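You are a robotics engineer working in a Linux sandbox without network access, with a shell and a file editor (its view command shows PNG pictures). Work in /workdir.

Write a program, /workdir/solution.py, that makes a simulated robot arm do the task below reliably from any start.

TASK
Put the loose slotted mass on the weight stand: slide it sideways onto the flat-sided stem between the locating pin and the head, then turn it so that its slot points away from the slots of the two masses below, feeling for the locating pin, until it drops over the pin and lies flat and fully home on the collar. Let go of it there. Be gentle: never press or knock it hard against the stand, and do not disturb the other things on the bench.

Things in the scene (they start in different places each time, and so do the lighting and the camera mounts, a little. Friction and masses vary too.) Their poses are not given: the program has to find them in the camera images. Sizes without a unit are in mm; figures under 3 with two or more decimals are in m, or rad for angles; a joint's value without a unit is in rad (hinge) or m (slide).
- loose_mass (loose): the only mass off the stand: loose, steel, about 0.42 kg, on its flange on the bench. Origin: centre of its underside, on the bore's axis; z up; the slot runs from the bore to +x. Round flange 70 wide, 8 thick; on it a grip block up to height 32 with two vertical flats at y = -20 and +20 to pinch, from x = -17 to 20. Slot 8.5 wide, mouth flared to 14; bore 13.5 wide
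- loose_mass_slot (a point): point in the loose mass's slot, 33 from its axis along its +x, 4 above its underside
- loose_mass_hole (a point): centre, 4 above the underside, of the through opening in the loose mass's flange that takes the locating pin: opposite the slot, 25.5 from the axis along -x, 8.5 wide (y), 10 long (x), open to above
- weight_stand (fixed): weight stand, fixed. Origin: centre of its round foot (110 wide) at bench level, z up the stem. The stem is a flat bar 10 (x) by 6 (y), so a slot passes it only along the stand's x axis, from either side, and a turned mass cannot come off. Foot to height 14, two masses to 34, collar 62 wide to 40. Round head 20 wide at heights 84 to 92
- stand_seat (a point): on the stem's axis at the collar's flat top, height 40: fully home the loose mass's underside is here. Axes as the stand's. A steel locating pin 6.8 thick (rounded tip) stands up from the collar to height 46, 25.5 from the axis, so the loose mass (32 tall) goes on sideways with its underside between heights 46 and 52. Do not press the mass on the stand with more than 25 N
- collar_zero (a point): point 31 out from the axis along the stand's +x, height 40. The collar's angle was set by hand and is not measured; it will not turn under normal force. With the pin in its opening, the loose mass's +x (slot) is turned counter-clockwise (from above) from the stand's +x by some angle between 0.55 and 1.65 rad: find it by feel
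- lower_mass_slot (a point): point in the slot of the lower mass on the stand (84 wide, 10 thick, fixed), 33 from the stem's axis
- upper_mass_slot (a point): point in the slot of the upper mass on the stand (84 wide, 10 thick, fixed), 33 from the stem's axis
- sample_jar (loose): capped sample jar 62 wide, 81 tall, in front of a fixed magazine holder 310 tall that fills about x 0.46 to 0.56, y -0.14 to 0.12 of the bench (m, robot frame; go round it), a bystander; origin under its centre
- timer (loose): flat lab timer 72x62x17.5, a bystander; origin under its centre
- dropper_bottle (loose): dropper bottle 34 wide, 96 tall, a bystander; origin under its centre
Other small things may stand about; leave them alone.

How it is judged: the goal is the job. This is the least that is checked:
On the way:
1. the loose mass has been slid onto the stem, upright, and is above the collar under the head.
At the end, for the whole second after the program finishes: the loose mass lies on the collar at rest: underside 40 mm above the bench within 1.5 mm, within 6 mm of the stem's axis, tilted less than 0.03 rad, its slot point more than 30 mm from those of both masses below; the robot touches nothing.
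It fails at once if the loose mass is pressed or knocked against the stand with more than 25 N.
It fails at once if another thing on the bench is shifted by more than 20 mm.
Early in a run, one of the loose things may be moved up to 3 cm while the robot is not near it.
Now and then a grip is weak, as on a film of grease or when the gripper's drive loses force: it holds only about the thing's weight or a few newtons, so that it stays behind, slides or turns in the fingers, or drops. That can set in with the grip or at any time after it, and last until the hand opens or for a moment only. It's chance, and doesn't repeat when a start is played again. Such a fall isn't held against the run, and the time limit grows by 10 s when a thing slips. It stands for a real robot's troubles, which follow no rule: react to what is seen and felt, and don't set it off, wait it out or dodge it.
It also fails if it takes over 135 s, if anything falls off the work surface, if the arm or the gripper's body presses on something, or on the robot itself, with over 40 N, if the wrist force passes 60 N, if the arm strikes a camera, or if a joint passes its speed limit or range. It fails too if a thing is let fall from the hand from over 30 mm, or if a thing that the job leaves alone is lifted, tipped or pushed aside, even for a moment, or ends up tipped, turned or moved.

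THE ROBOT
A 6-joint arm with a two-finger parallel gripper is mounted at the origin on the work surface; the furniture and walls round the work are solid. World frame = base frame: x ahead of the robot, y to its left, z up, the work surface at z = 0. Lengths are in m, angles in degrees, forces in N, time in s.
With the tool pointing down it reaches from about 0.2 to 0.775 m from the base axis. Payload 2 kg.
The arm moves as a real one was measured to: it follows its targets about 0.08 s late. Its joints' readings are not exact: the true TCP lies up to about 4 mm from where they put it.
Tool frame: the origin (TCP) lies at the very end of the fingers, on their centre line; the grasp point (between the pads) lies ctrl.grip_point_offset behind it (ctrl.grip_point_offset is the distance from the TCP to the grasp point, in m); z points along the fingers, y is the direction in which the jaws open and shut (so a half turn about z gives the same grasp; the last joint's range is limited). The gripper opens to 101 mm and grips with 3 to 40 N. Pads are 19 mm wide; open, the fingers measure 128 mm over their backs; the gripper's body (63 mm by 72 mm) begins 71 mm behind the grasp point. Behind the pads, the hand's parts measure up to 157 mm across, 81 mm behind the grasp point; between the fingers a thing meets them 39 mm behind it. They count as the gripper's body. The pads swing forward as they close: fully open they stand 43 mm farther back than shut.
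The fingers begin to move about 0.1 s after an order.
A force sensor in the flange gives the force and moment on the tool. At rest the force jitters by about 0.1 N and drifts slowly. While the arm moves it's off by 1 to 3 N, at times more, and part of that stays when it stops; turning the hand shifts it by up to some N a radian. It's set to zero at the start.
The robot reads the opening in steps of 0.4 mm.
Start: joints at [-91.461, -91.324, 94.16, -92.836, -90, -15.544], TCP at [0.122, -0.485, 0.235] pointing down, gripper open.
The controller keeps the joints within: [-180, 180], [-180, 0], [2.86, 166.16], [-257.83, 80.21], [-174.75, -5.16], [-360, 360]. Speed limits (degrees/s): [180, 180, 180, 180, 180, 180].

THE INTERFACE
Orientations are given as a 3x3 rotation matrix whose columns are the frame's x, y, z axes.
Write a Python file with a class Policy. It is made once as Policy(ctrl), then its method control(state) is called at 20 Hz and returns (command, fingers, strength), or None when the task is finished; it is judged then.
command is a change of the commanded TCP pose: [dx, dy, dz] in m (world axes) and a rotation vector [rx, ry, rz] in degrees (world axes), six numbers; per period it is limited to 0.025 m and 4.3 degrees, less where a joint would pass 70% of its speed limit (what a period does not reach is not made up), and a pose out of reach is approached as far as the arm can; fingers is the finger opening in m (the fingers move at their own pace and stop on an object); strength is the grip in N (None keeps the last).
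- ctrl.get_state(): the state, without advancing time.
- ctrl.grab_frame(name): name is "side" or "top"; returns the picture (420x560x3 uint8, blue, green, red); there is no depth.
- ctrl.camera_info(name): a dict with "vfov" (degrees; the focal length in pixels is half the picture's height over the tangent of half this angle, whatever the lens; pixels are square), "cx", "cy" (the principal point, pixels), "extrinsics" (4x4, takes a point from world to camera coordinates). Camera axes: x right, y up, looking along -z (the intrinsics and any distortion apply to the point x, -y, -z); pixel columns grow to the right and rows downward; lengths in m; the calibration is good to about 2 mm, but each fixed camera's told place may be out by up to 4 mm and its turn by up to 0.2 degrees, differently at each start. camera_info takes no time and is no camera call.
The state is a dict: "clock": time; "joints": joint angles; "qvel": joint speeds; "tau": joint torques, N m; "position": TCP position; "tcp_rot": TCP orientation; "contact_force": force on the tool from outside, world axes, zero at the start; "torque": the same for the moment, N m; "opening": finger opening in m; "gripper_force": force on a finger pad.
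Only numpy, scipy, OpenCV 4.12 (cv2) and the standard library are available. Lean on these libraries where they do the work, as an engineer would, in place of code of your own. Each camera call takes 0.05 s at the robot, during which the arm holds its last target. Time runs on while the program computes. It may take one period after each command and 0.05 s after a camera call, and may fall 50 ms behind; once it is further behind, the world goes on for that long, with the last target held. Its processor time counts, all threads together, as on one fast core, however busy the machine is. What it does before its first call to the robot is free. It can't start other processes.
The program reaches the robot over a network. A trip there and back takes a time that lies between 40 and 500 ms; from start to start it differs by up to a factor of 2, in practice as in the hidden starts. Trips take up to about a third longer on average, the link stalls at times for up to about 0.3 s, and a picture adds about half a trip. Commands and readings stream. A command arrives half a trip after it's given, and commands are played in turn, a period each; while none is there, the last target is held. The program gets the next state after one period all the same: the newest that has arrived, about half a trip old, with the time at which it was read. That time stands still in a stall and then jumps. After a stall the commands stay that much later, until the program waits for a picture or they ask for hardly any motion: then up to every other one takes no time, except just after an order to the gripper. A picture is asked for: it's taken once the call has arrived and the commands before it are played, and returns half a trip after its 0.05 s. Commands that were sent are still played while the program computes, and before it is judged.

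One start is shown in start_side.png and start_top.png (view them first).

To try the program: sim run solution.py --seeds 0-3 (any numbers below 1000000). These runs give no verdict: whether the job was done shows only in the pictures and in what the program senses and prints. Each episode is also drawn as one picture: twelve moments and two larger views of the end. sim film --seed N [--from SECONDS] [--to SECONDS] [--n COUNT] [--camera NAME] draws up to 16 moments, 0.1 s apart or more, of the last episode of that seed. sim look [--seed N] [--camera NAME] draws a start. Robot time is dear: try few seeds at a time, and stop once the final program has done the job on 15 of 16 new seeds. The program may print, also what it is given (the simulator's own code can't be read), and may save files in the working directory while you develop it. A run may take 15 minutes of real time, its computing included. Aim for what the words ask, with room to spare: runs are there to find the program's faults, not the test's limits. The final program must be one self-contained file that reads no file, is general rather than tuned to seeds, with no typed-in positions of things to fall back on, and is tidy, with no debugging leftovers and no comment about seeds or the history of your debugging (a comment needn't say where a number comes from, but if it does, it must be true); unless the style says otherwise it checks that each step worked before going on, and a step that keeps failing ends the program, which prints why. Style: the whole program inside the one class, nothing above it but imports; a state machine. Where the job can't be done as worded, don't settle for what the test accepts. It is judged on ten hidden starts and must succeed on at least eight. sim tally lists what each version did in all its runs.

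View /workdir/start_side.png

View /workdir/start_top.png

```bash
cd /workdir; ls -la; sim --help; sim run --help; sim look --help; sim film --help; nproc; python3 -V
```

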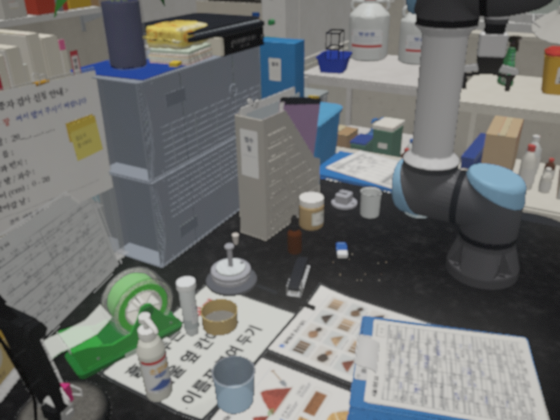

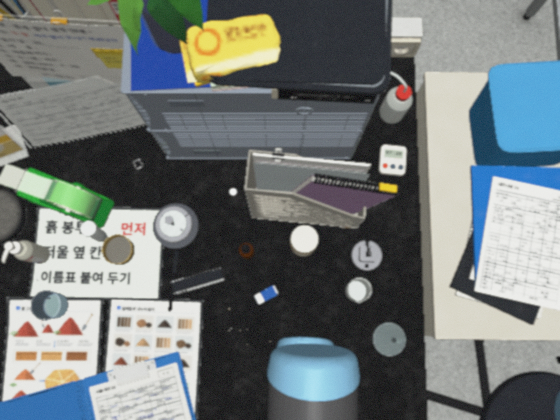

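```text
total 692
drwxr-xr-x  3 agent agent   4096 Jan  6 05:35 .
drwxr-xr-x 23 root  root    4096 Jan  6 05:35 ..
drwxr-xr-x  2 agent agent   4096 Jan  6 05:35 pics
-rw-r--r--  1 agent agent 294985 Jan  1  1970 start_side.png
-rw-r--r--  1 agent agent 395275 Jan  1  1970 start_top.png
usage: sim [-h] {run,look,film,tally} ...

positional arguments:
  {run,look,film,tally}

options:
  -h, --help            show this help message and exit
usage: sim run [-h] [--seeds SEEDS] [--film] program

positional arguments:
  program

options:
  -h, --help     show this help message and exit
  --seeds SEEDS
  --film
usage: sim look [-h] [--seed SEED] [--camera CAMERA]

options:
  -h, --help       show this help message and exit
  --seed SEED
  --camera CAMERA
usage: sim film [-h] [--seed SEED] [--from START] [--to STOP] [--n N]
                [--camera CAMERA]

options:
  -h, --help       show this help message and exit
  --seed SEED
  --from START
  --to STOP
  --n N
  --camera CAMERA
4
Python 3.13.15
```

```bash
cd /workdir; sim look --seed 1; ls -la pics; sim tally; cat > probe.py <<'E'
import numpy as np, cv2, pickle, time
class Policy:
    def __init__(s, ctrl):
        s.c=ctrl; s.n=0
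    def control(s, st):
        c=s.c
        print(st, c.grip_point_offset, [a for a in dir(c) if not a.startswith('_')])
        d={}
        for n in ('top','side'):
            d[n+'_info']=c.camera_info(n); print(d[n+'_info'])
            d[n]=[]
            for i in range(3):
                d[n].append(c.grab_frame(n)); print(c.get_state()['clock'])
        import os
        k=len([f for f in os.listdir('.') if f.startswith('cap_')])
        pickle.dump(d,open('cap_%d.pkl'%int(abs(d['top_info']['extrinsics'][0][3])*1e6),'wb'))
        return None
E
sim run probe.py --seeds 0; ls . pics
```

```text
picture: /workdir/pics/look_1.png
total 304
drwxr-xr-x 2 agent agent   4096 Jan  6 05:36 .
drwxr-xr-x 3 agent agent   4096 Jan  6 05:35 ..
-rw-r--r-- 1 agent agent 302543 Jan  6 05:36 look_1.png
no runs yet
seed 0: ran (5.94 s)
  peaks (forces smoothed over 0.04 s; joint_speed as a share of its limit): {'wrist_N': 0.02, 'joint_speed': 0.0}
  printed:
    {'clock': 0.0, 'joints': array([-91.46125284, -91.32374297,  94.15988405, -92.83635155,
           -90.00021046, -15.54480335]), 'qvel': array([ 0.10428827, -0.05110789, -0.19787655, -0.08290014, -0.15260357,
           -0.00140848]), 'tau': array([ 6.16427553e-03, -2.15303784e+01, -2.24981987e+01, -2.39377073e+00,
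           -3.10667544e-04,  3.05480418e-03]), 'position': array([ 0.12167134, -0.48496333,  0.23499387]), 'tcp_rot': array([[ 2.43336554e-01, -9.69941917e-01, -3.76568064e-06],
           [-9.69941917e-01, -2.43336554e-01, -3.57834051e-06],
           [ 2.55445470e-06,  4.52323254e-06, -1.00000000e+00]]), 'contact_force': array([0., 0., 0.]), 'torque': array([-5.08334476e-05, -7.15242848e-04,  4.32657837e-04]), 'gripper_force': 0.0, 'opening': 0.10082} 0.015 ['Unreachable', 'camera_info', 'get_state', 'grab_frame', 'grip_point_offset']
    {'vfov': 40.08082492395528, 'cx': 275.1852162693719, 'cy': 209.47399148535217, 'extrinsics': array([[-3.20881309e-03, -9.99994195e-01,  1.14592216e-03,
             7.21264204e-02],
           [ 9.79484972e-01, -2.91210218e-03,  2.01496175e-01,
            -5.07726914e-01],
           [-2.01491669e-01,  1.76897710e-03,  9.79488631e-01,
            -1.26732145e+00],
           [ 0.00000000e+00,  0.00000000e+00,  0.00000000e+00,
             1.00000000e+00]])}
    0.525
    1.2833
    2.1417
    {'vfov': 43.056061048001936, 'cx': 280.1772517871932, 'cy': 202.17066046972127, 'extrinsics': array([[-0.86740329, -0.49738614, -0.01478392,  0.44506167],
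           [ 0.2086045 , -0.39044253,  0.8966821 , -0.13660481],
           [-0.45176952,  0.77470101,  0.44242812, -1.1707518 ],
           [ 0.        ,  0.        ,  0.        ,  1.        ]])}
    2.8417
    3.6833
    4.4167
1 run
.:
cap_72126.pkl
pics
probe.py
start_side.png
start_top.png

pics:
look_1.png
```

```bash
cd /workdir; for s in 1 2 3 4 5 6 7 8 9 10 11 12; do for c in top side; do sim look --seed $s --camera $c >/dev/null; ls -t pics | head -1; cp pics/$(ls -t pics | head -1) /tmp/l_${c}_$s.png; done; done | head -3; python3 -c "
import cv2,numpy as np
for c in ('top','side'):
    ims=[cv2.imread(f'/tmp/l_{c}_{s}.png') for s in range(1,13)]
    print(ims[0].shape)
    cv2.imwrite(f'/tmp/m_{c}.png',np.vstack([np.hstack(ims[i:i+3]) for i in range(0,12,3)]))
"
```

View /tmp/m_top.png

View /tmp/m_side.png

```text
look_2.png
look_3.png
look_4.png
(420, 560, 3)
(420, 560, 3)
```

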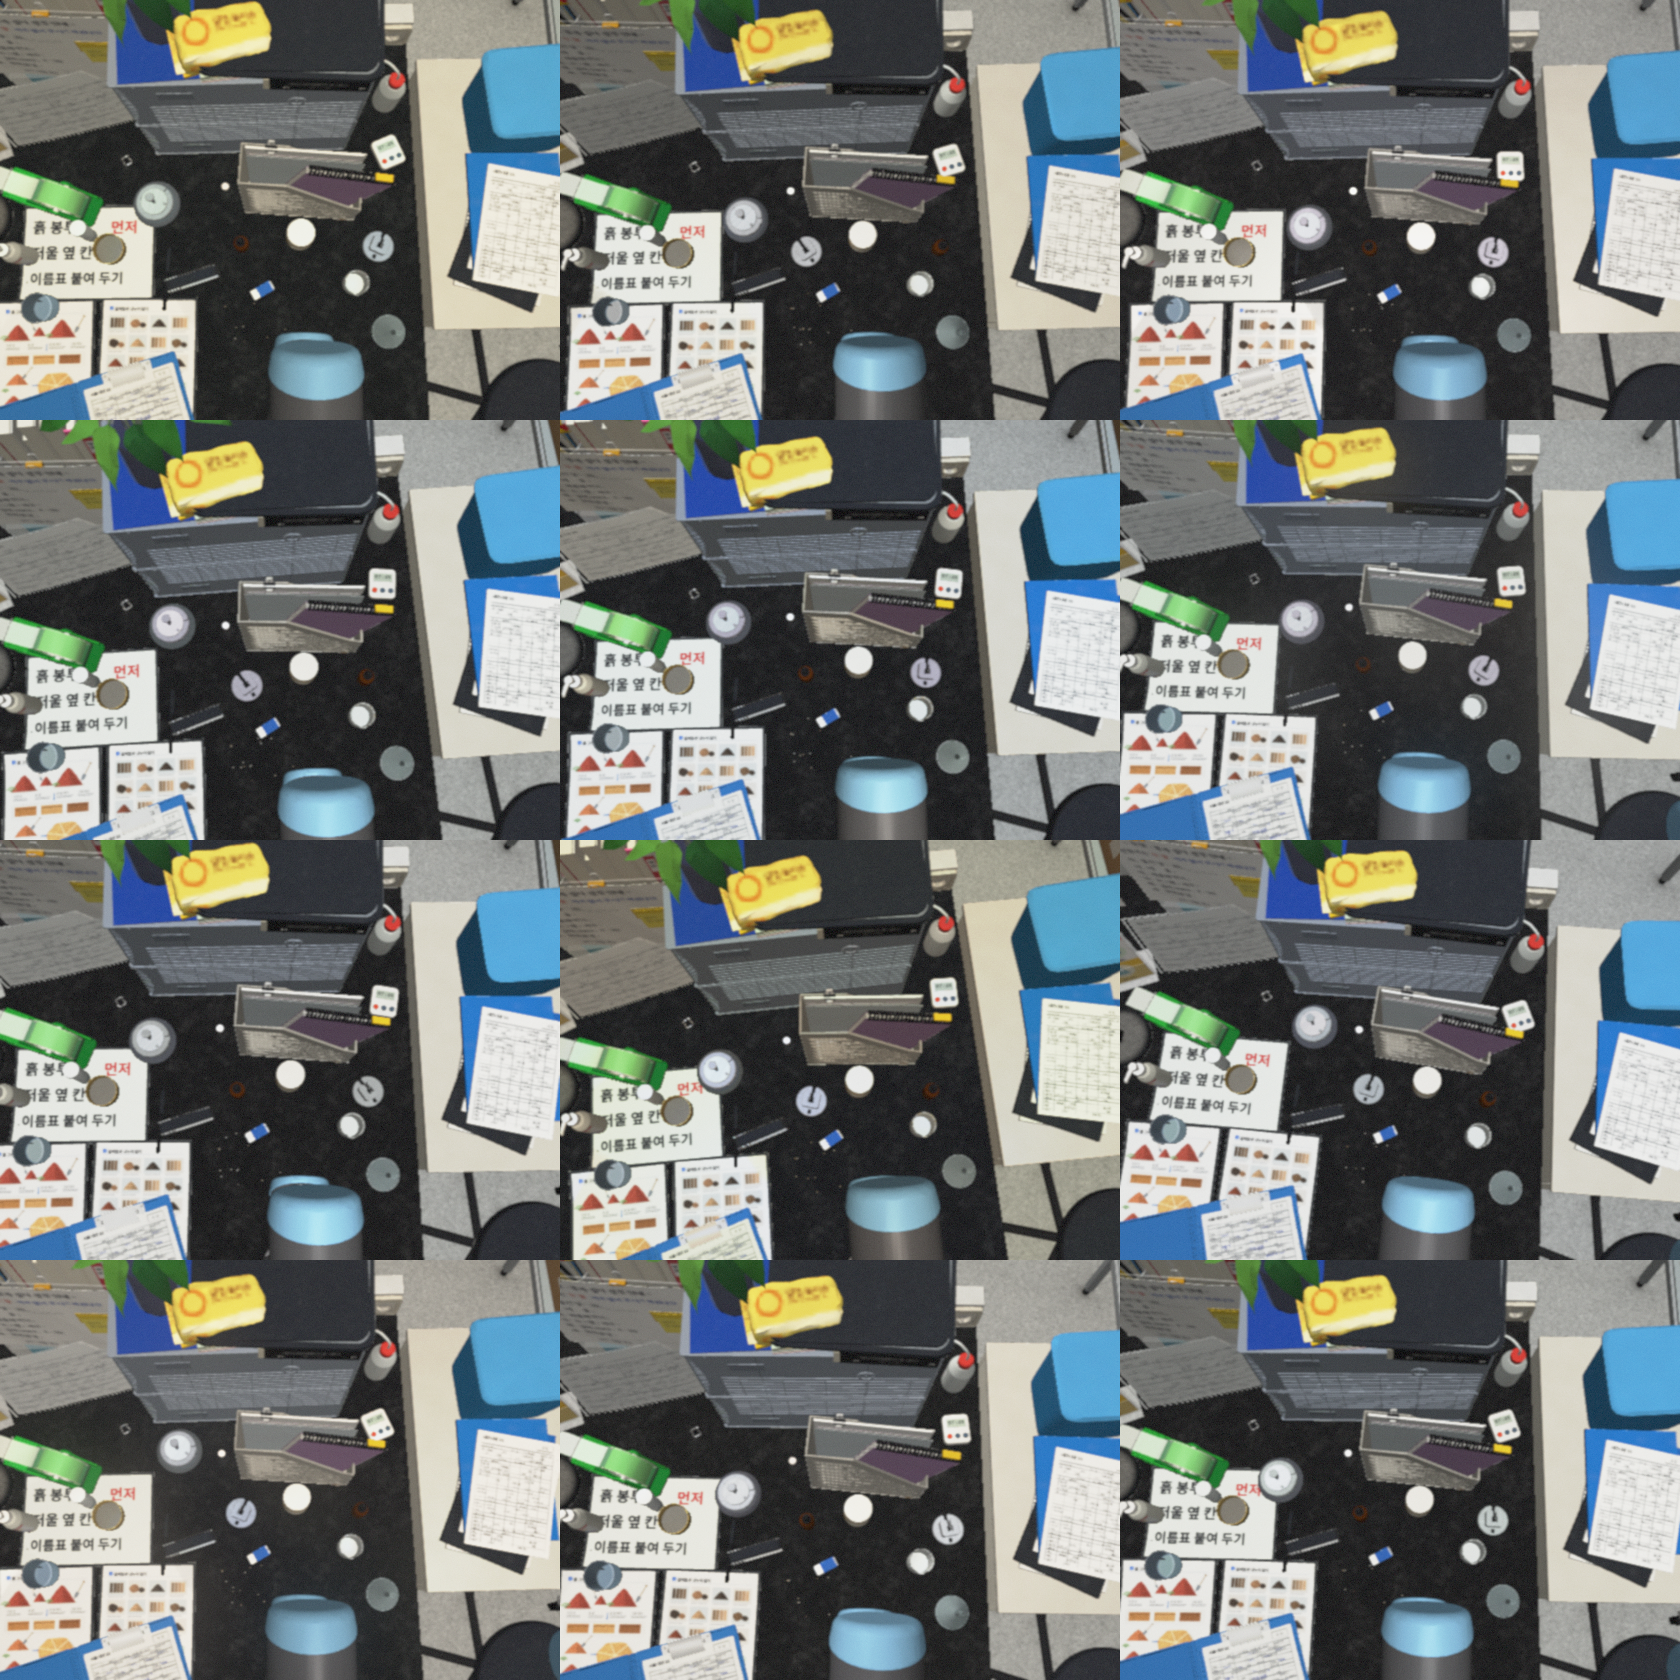

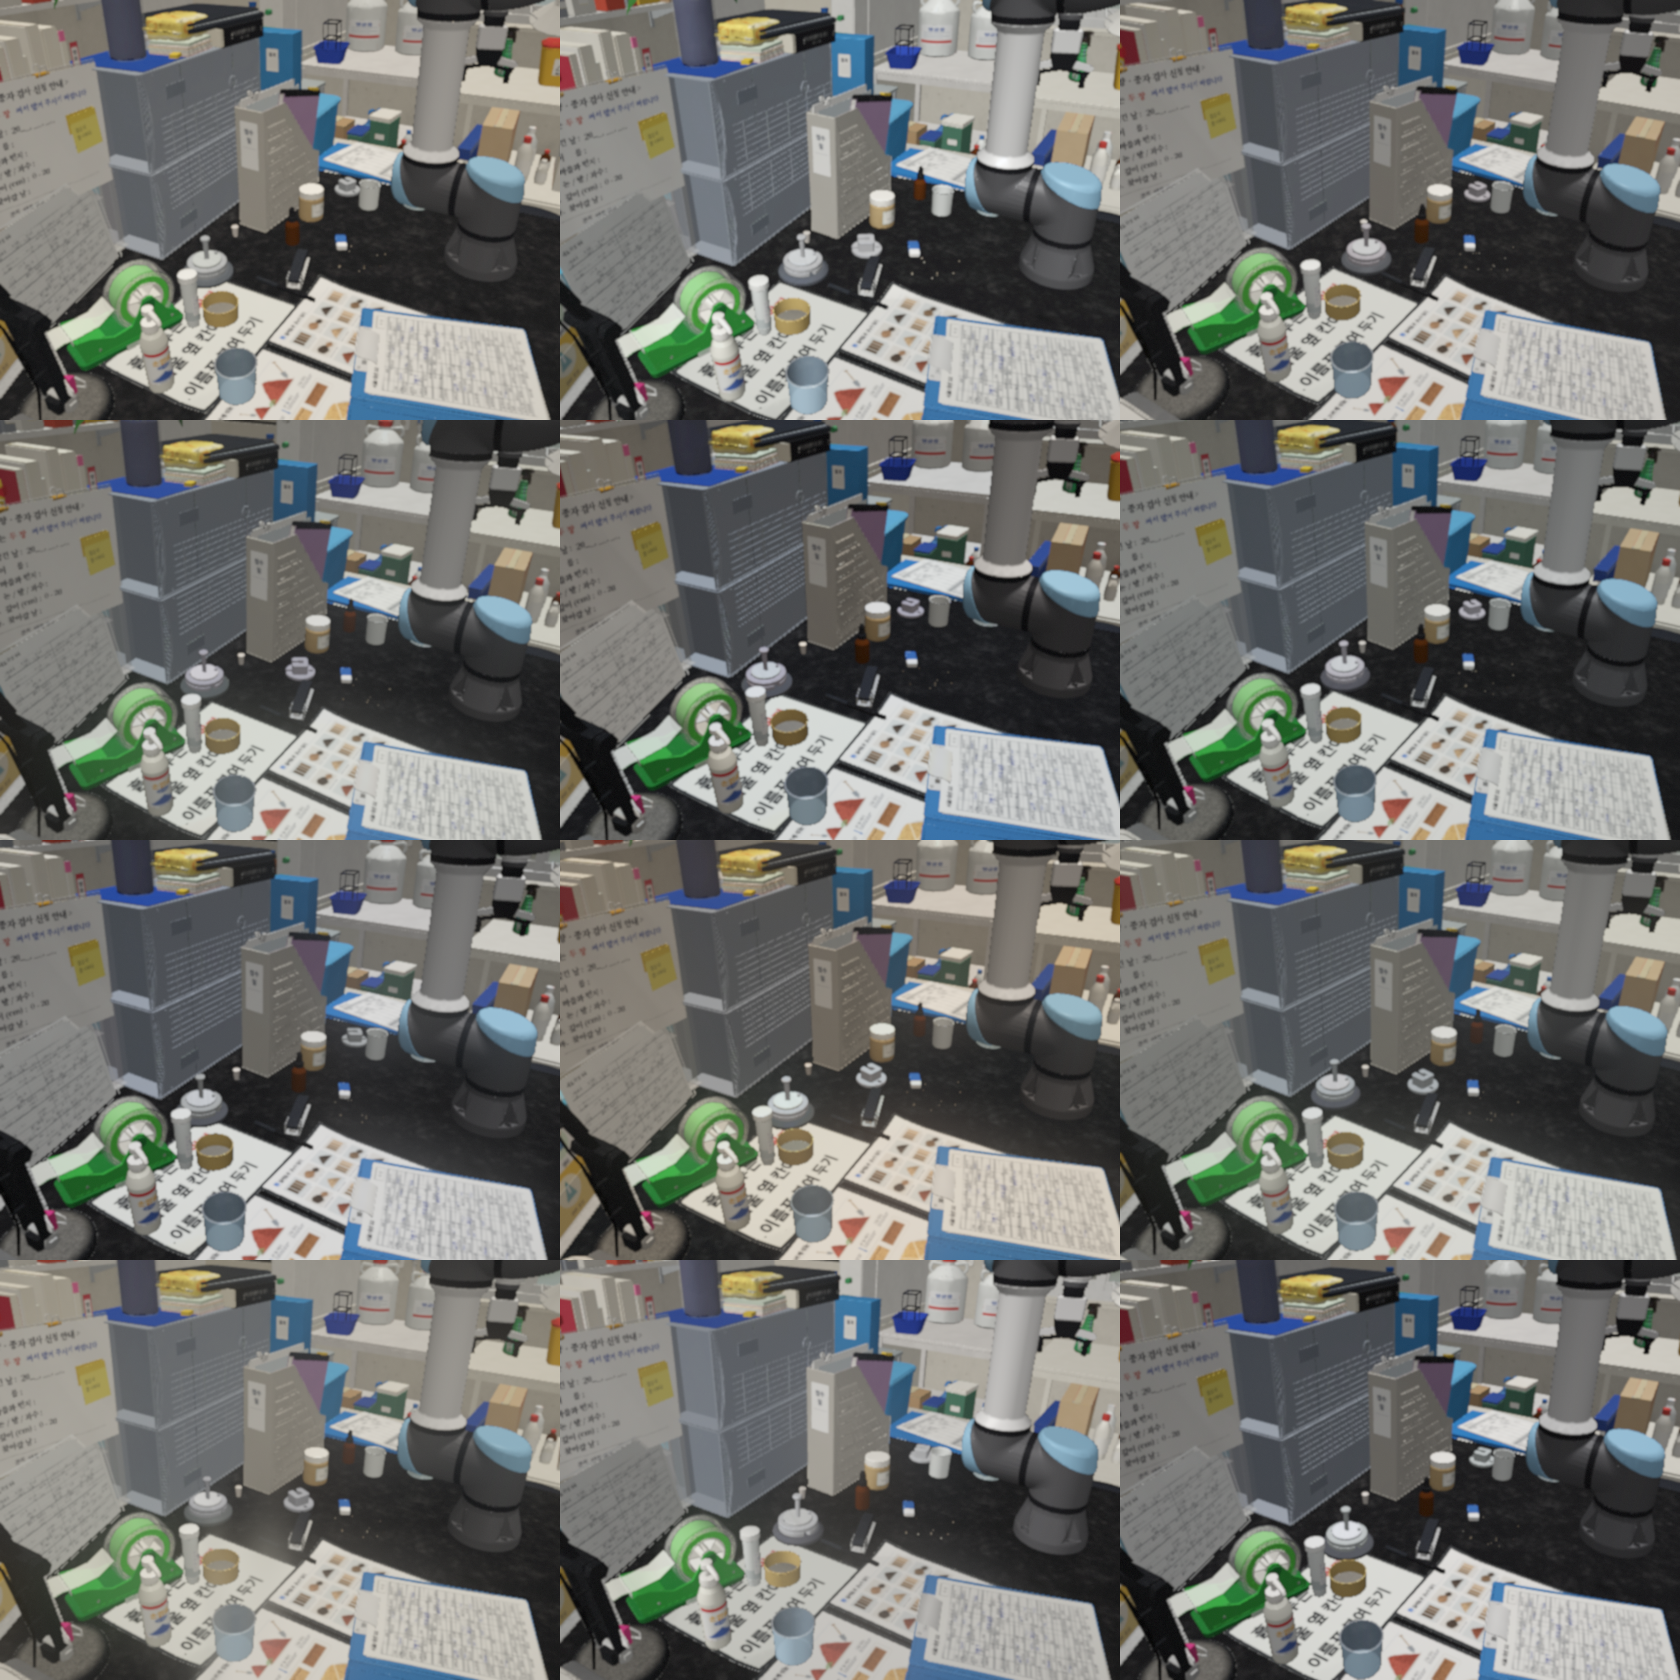

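```bash
cd /workdir; mkdir -p caps; mv cap_72126.pkl caps/0.pkl; cat > probe.py <<'E'
import pickle
class Policy:
    def __init__(s, ctrl):
        s.c=ctrl
    def control(s, st):
        c=s.c; d={}
        for n in ('top','side'):
            d[n+'_info']=c.camera_info(n)
            d[n]=[c.grab_frame(n) for i in range(2)]
        pickle.dump(d,open('cap.pkl','wb'))
E
for s in 1 2 3 4 5 6 7 8 9 10 11; do sim run probe.py --seeds $s | head -1; mv cap.pkl caps/$s.pkl; done
cat > zoom.py <<'E'
import pickle,cv2,numpy as np
def proj(info,P):
    E=info['extrinsics'];c=P@E[:3,:3].T+E[:3,3];f=210/np.tan(np.radians(info['vfov'])/2)
    return np.stack([info['cx']+f*c[...,0]/-c[...,2],info['cy']+f*c[...,1]/c[...,2]],-1)
def back(info,u,v,z):
    E=info['extrinsics'];f=210/np.tan(np.radians(info['vfov'])/2);o=-E[:3,:3].T@E[:3,3]
    d=E[:3,:3].T@np.array([(u-info['cx'])/f,-(v-info['cy'])/f,-1]);return o+d*(z-o[2])/d[2]
px=[(177,226),(157,204),(185,217),(190,228),(172,204),(168,201),(180,200),(152,199),(159,230),(194,186),(179,189),(177,234),(160,219)]
if __name__=='__main__':
  for n in ('top','side'):
    T=[]
    for s in range(12):
        d=pickle.load(open(f'caps/{s}.pkl','rb'))
        P=back(d['top_info'],*px[s],.034);print(P)
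        u=proj(d[n+'_info'],P);im=np.mean(d[n],0).astype(np.float32)
        T.append(cv2.resize(cv2.getRectSubPix(im,(64,64),tuple(u)),None,fx=7,fy=7,interpolation=cv2.INTER_CUBIC))
    cv2.imwrite(f'/tmp/z_{n}.png',np.vstack([np.hstack(T[i:i+4]) for i in range(0,12,4)]))
E
python3 zoom.py | head -12
```

View /tmp/z_top.png

View /tmp/z_side.png

```text
seed 1: ran (4.72 s)
seed 2: ran (3.27 s)
seed 3: ran (4.34 s)
seed 4: ran (3.63 s)
seed 5: ran (4.43 s)
seed 6: ran (3.72 s)
seed 7: ran (3.73 s)
seed 8: ran (3.53 s)
seed 9: ran (3.97 s)
seed 10: ran (3.32 s)
seed 11: ran (4.79 s)
[0.4733059  0.29728193 0.034     ]
[0.49759952 0.32334079 0.034     ]
[0.48322278 0.27106674 0.034     ]
[0.45213325 0.25906848 0.034     ]
[0.54860067 0.2880928  0.034     ]
[0.53473201 0.30943251 0.034     ]
[0.505216   0.27587264 0.034     ]
[0.51380517 0.31689155 0.034     ]
[0.48322513 0.3220817  0.034     ]
[0.54394425 0.27032271 0.034     ]
[0.55294336 0.26416445 0.034     ]
[0.45235126 0.28503018 0.034     ]
[ WARN:0@0.068] global loadsave.cpp:1063 imwrite_ Unsupported depth image for selected encoder is fallbacked to CV_8U.
```

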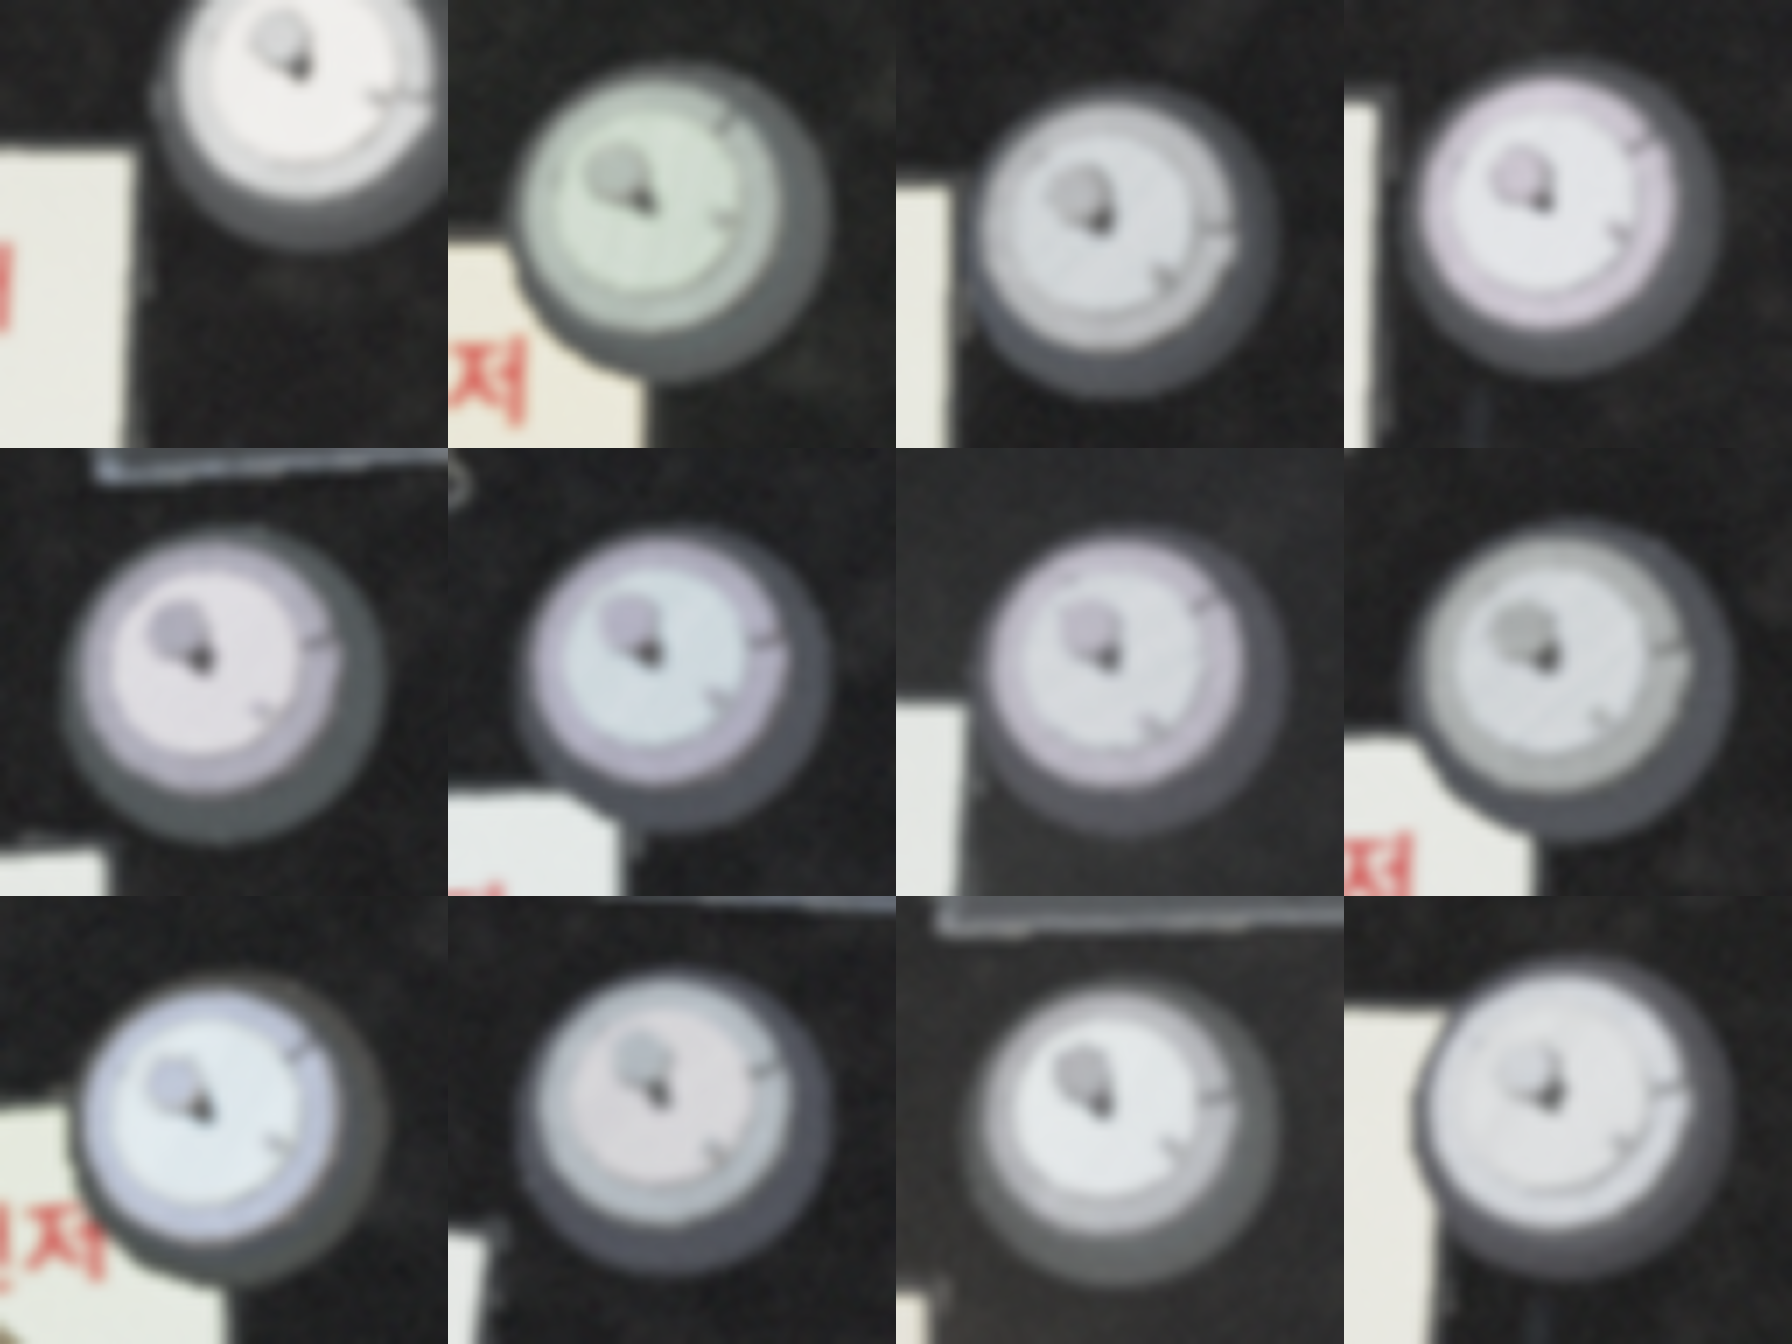

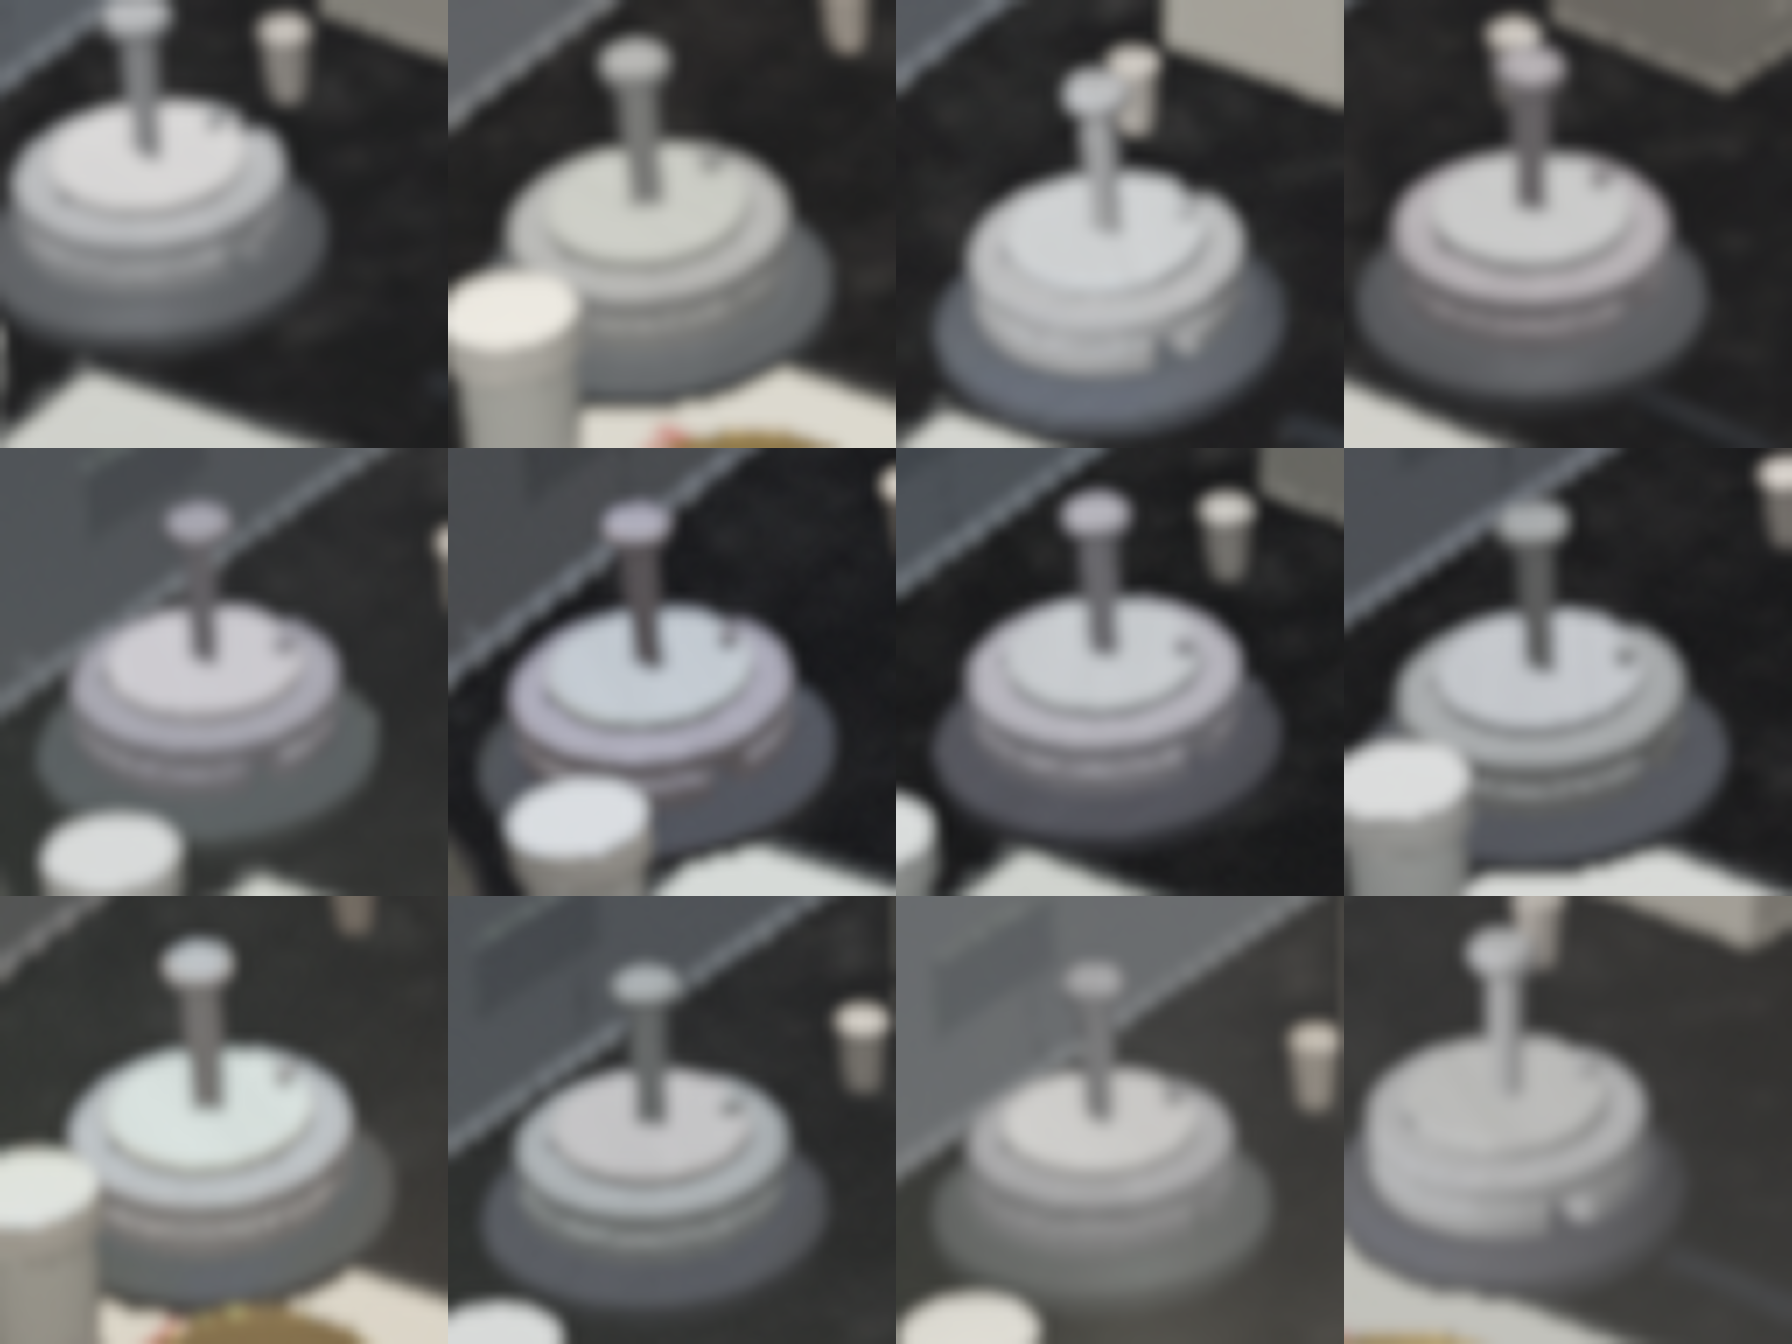

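```bash
cd /workdir; ls pics; sim film --seed 2 --n 1; sim run probe.py --seeds 12 --film; mv cap.pkl caps/12.pkl; ls pics; cat > rect.py <<'E'
from zoom import *
from scipy.optimize import minimize
from scipy.ndimage import map_coordinates as mc
px[0]=(189,205)
def samp(im,info,P):
    u=proj(info,P);return mc(im,[u[...,1],u[...,0]],order=3)
def ring(c,r,z,a):
    r,z,a=np.broadcast_arrays(r,z,a)
    return np.stack([c[0]+r*np.cos(a),c[1]+r*np.sin(a),z],-1)
def load(s):
    d=pickle.load(open(f'caps/{s}.pkl','rb'))
    g=np.mean(d['top'],0).mean(-1);h=np.mean(d['side'],0).mean(-1)
    c=back(d['top_info'],*px[s],.034)[:2];a=np.radians(np.arange(0,360,4))
    f=lambda c:-np.mean(samp(g,d['top_info'],ring(c,.040,.033,a))-samp(g,d['top_info'],ring(c,.044,.033,a)))
    c=minimize(lambda x:f(c+x*1e-3),[0,0],method='Powell',bounds=[(-6,6)]*2).x*1e-3+c
    return d,g,h,c
if __name__=='__main__':
  T=[]
  for s in range(12):
    d,g,h,c=load(s);print(s,c)
    a=np.radians(np.arange(-270,90,.4))[None]
    A=samp(g,d['top_info'],ring(c,np.linspace(.018,.031,30)[:,None],.041,a))
    B=samp(g,d['top_info'],ring(c,np.linspace(.031,.056,50)[:,None],.034,a))
    C=samp(h,d['side_info'],ring(c,.042,np.linspace(.040,.006,60)[:,None],a))
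    I=np.vstack([A,B,C,np.zeros((4,900))]);I[:6,::75]=0
    T.append(I)
  cv2.imwrite('/tmp/r.png',np.hstack([np.vstack(T[:6]),np.vstack(T[6:])]).clip(0,255).astype('u1'))
E
python3 rect.py
```

View /tmp/r.png

```text
look_1.png
look_10.png
look_11.png
look_12.png
look_13.png
look_14.png
look_15.png
look_16.png
look_17.png
look_18.png
look_19.png
look_2.png
look_20.png
look_21.png
look_22.png
look_23.png
look_24.png
look_25.png
look_3.png
look_4.png
look_5.png
look_6.png
look_7.png
look_8.png
look_9.png
picture: /workdir/pics/part_0_2.png
seed 12: ran (4.64 s)
  peaks (forces smoothed over 0.04 s; joint_speed as a share of its limit): {'wrist_N': 0.02, 'joint_speed': 0.0}
1 run
look_1.png
look_10.png
look_11.png
look_12.png
look_13.png
look_14.png
look_15.png
look_16.png
look_17.png
look_18.png
look_19.png
look_2.png
look_20.png
look_21.png
look_22.png
look_23.png
look_24.png
look_25.png
look_3.png
look_4.png
look_5.png
look_6.png
look_7.png
look_8.png
look_9.png
part_0_2.png
0 [0.52391871 0.27170913]
1 [0.50359952 0.32934079]
2 [0.48285722 0.27539255]
3 [0.45813325 0.26506823]
4 [0.55102511 0.29323157]
5 [0.53923419 0.31428549]
6 [0.50844649 0.27749838]
7 [0.51655127 0.32142727]
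8 [0.48553392 0.32689566]
9 [0.54994425 0.27404647]
10 [0.55603561 0.26797729]
11 [0.45835126 0.28871998]
```

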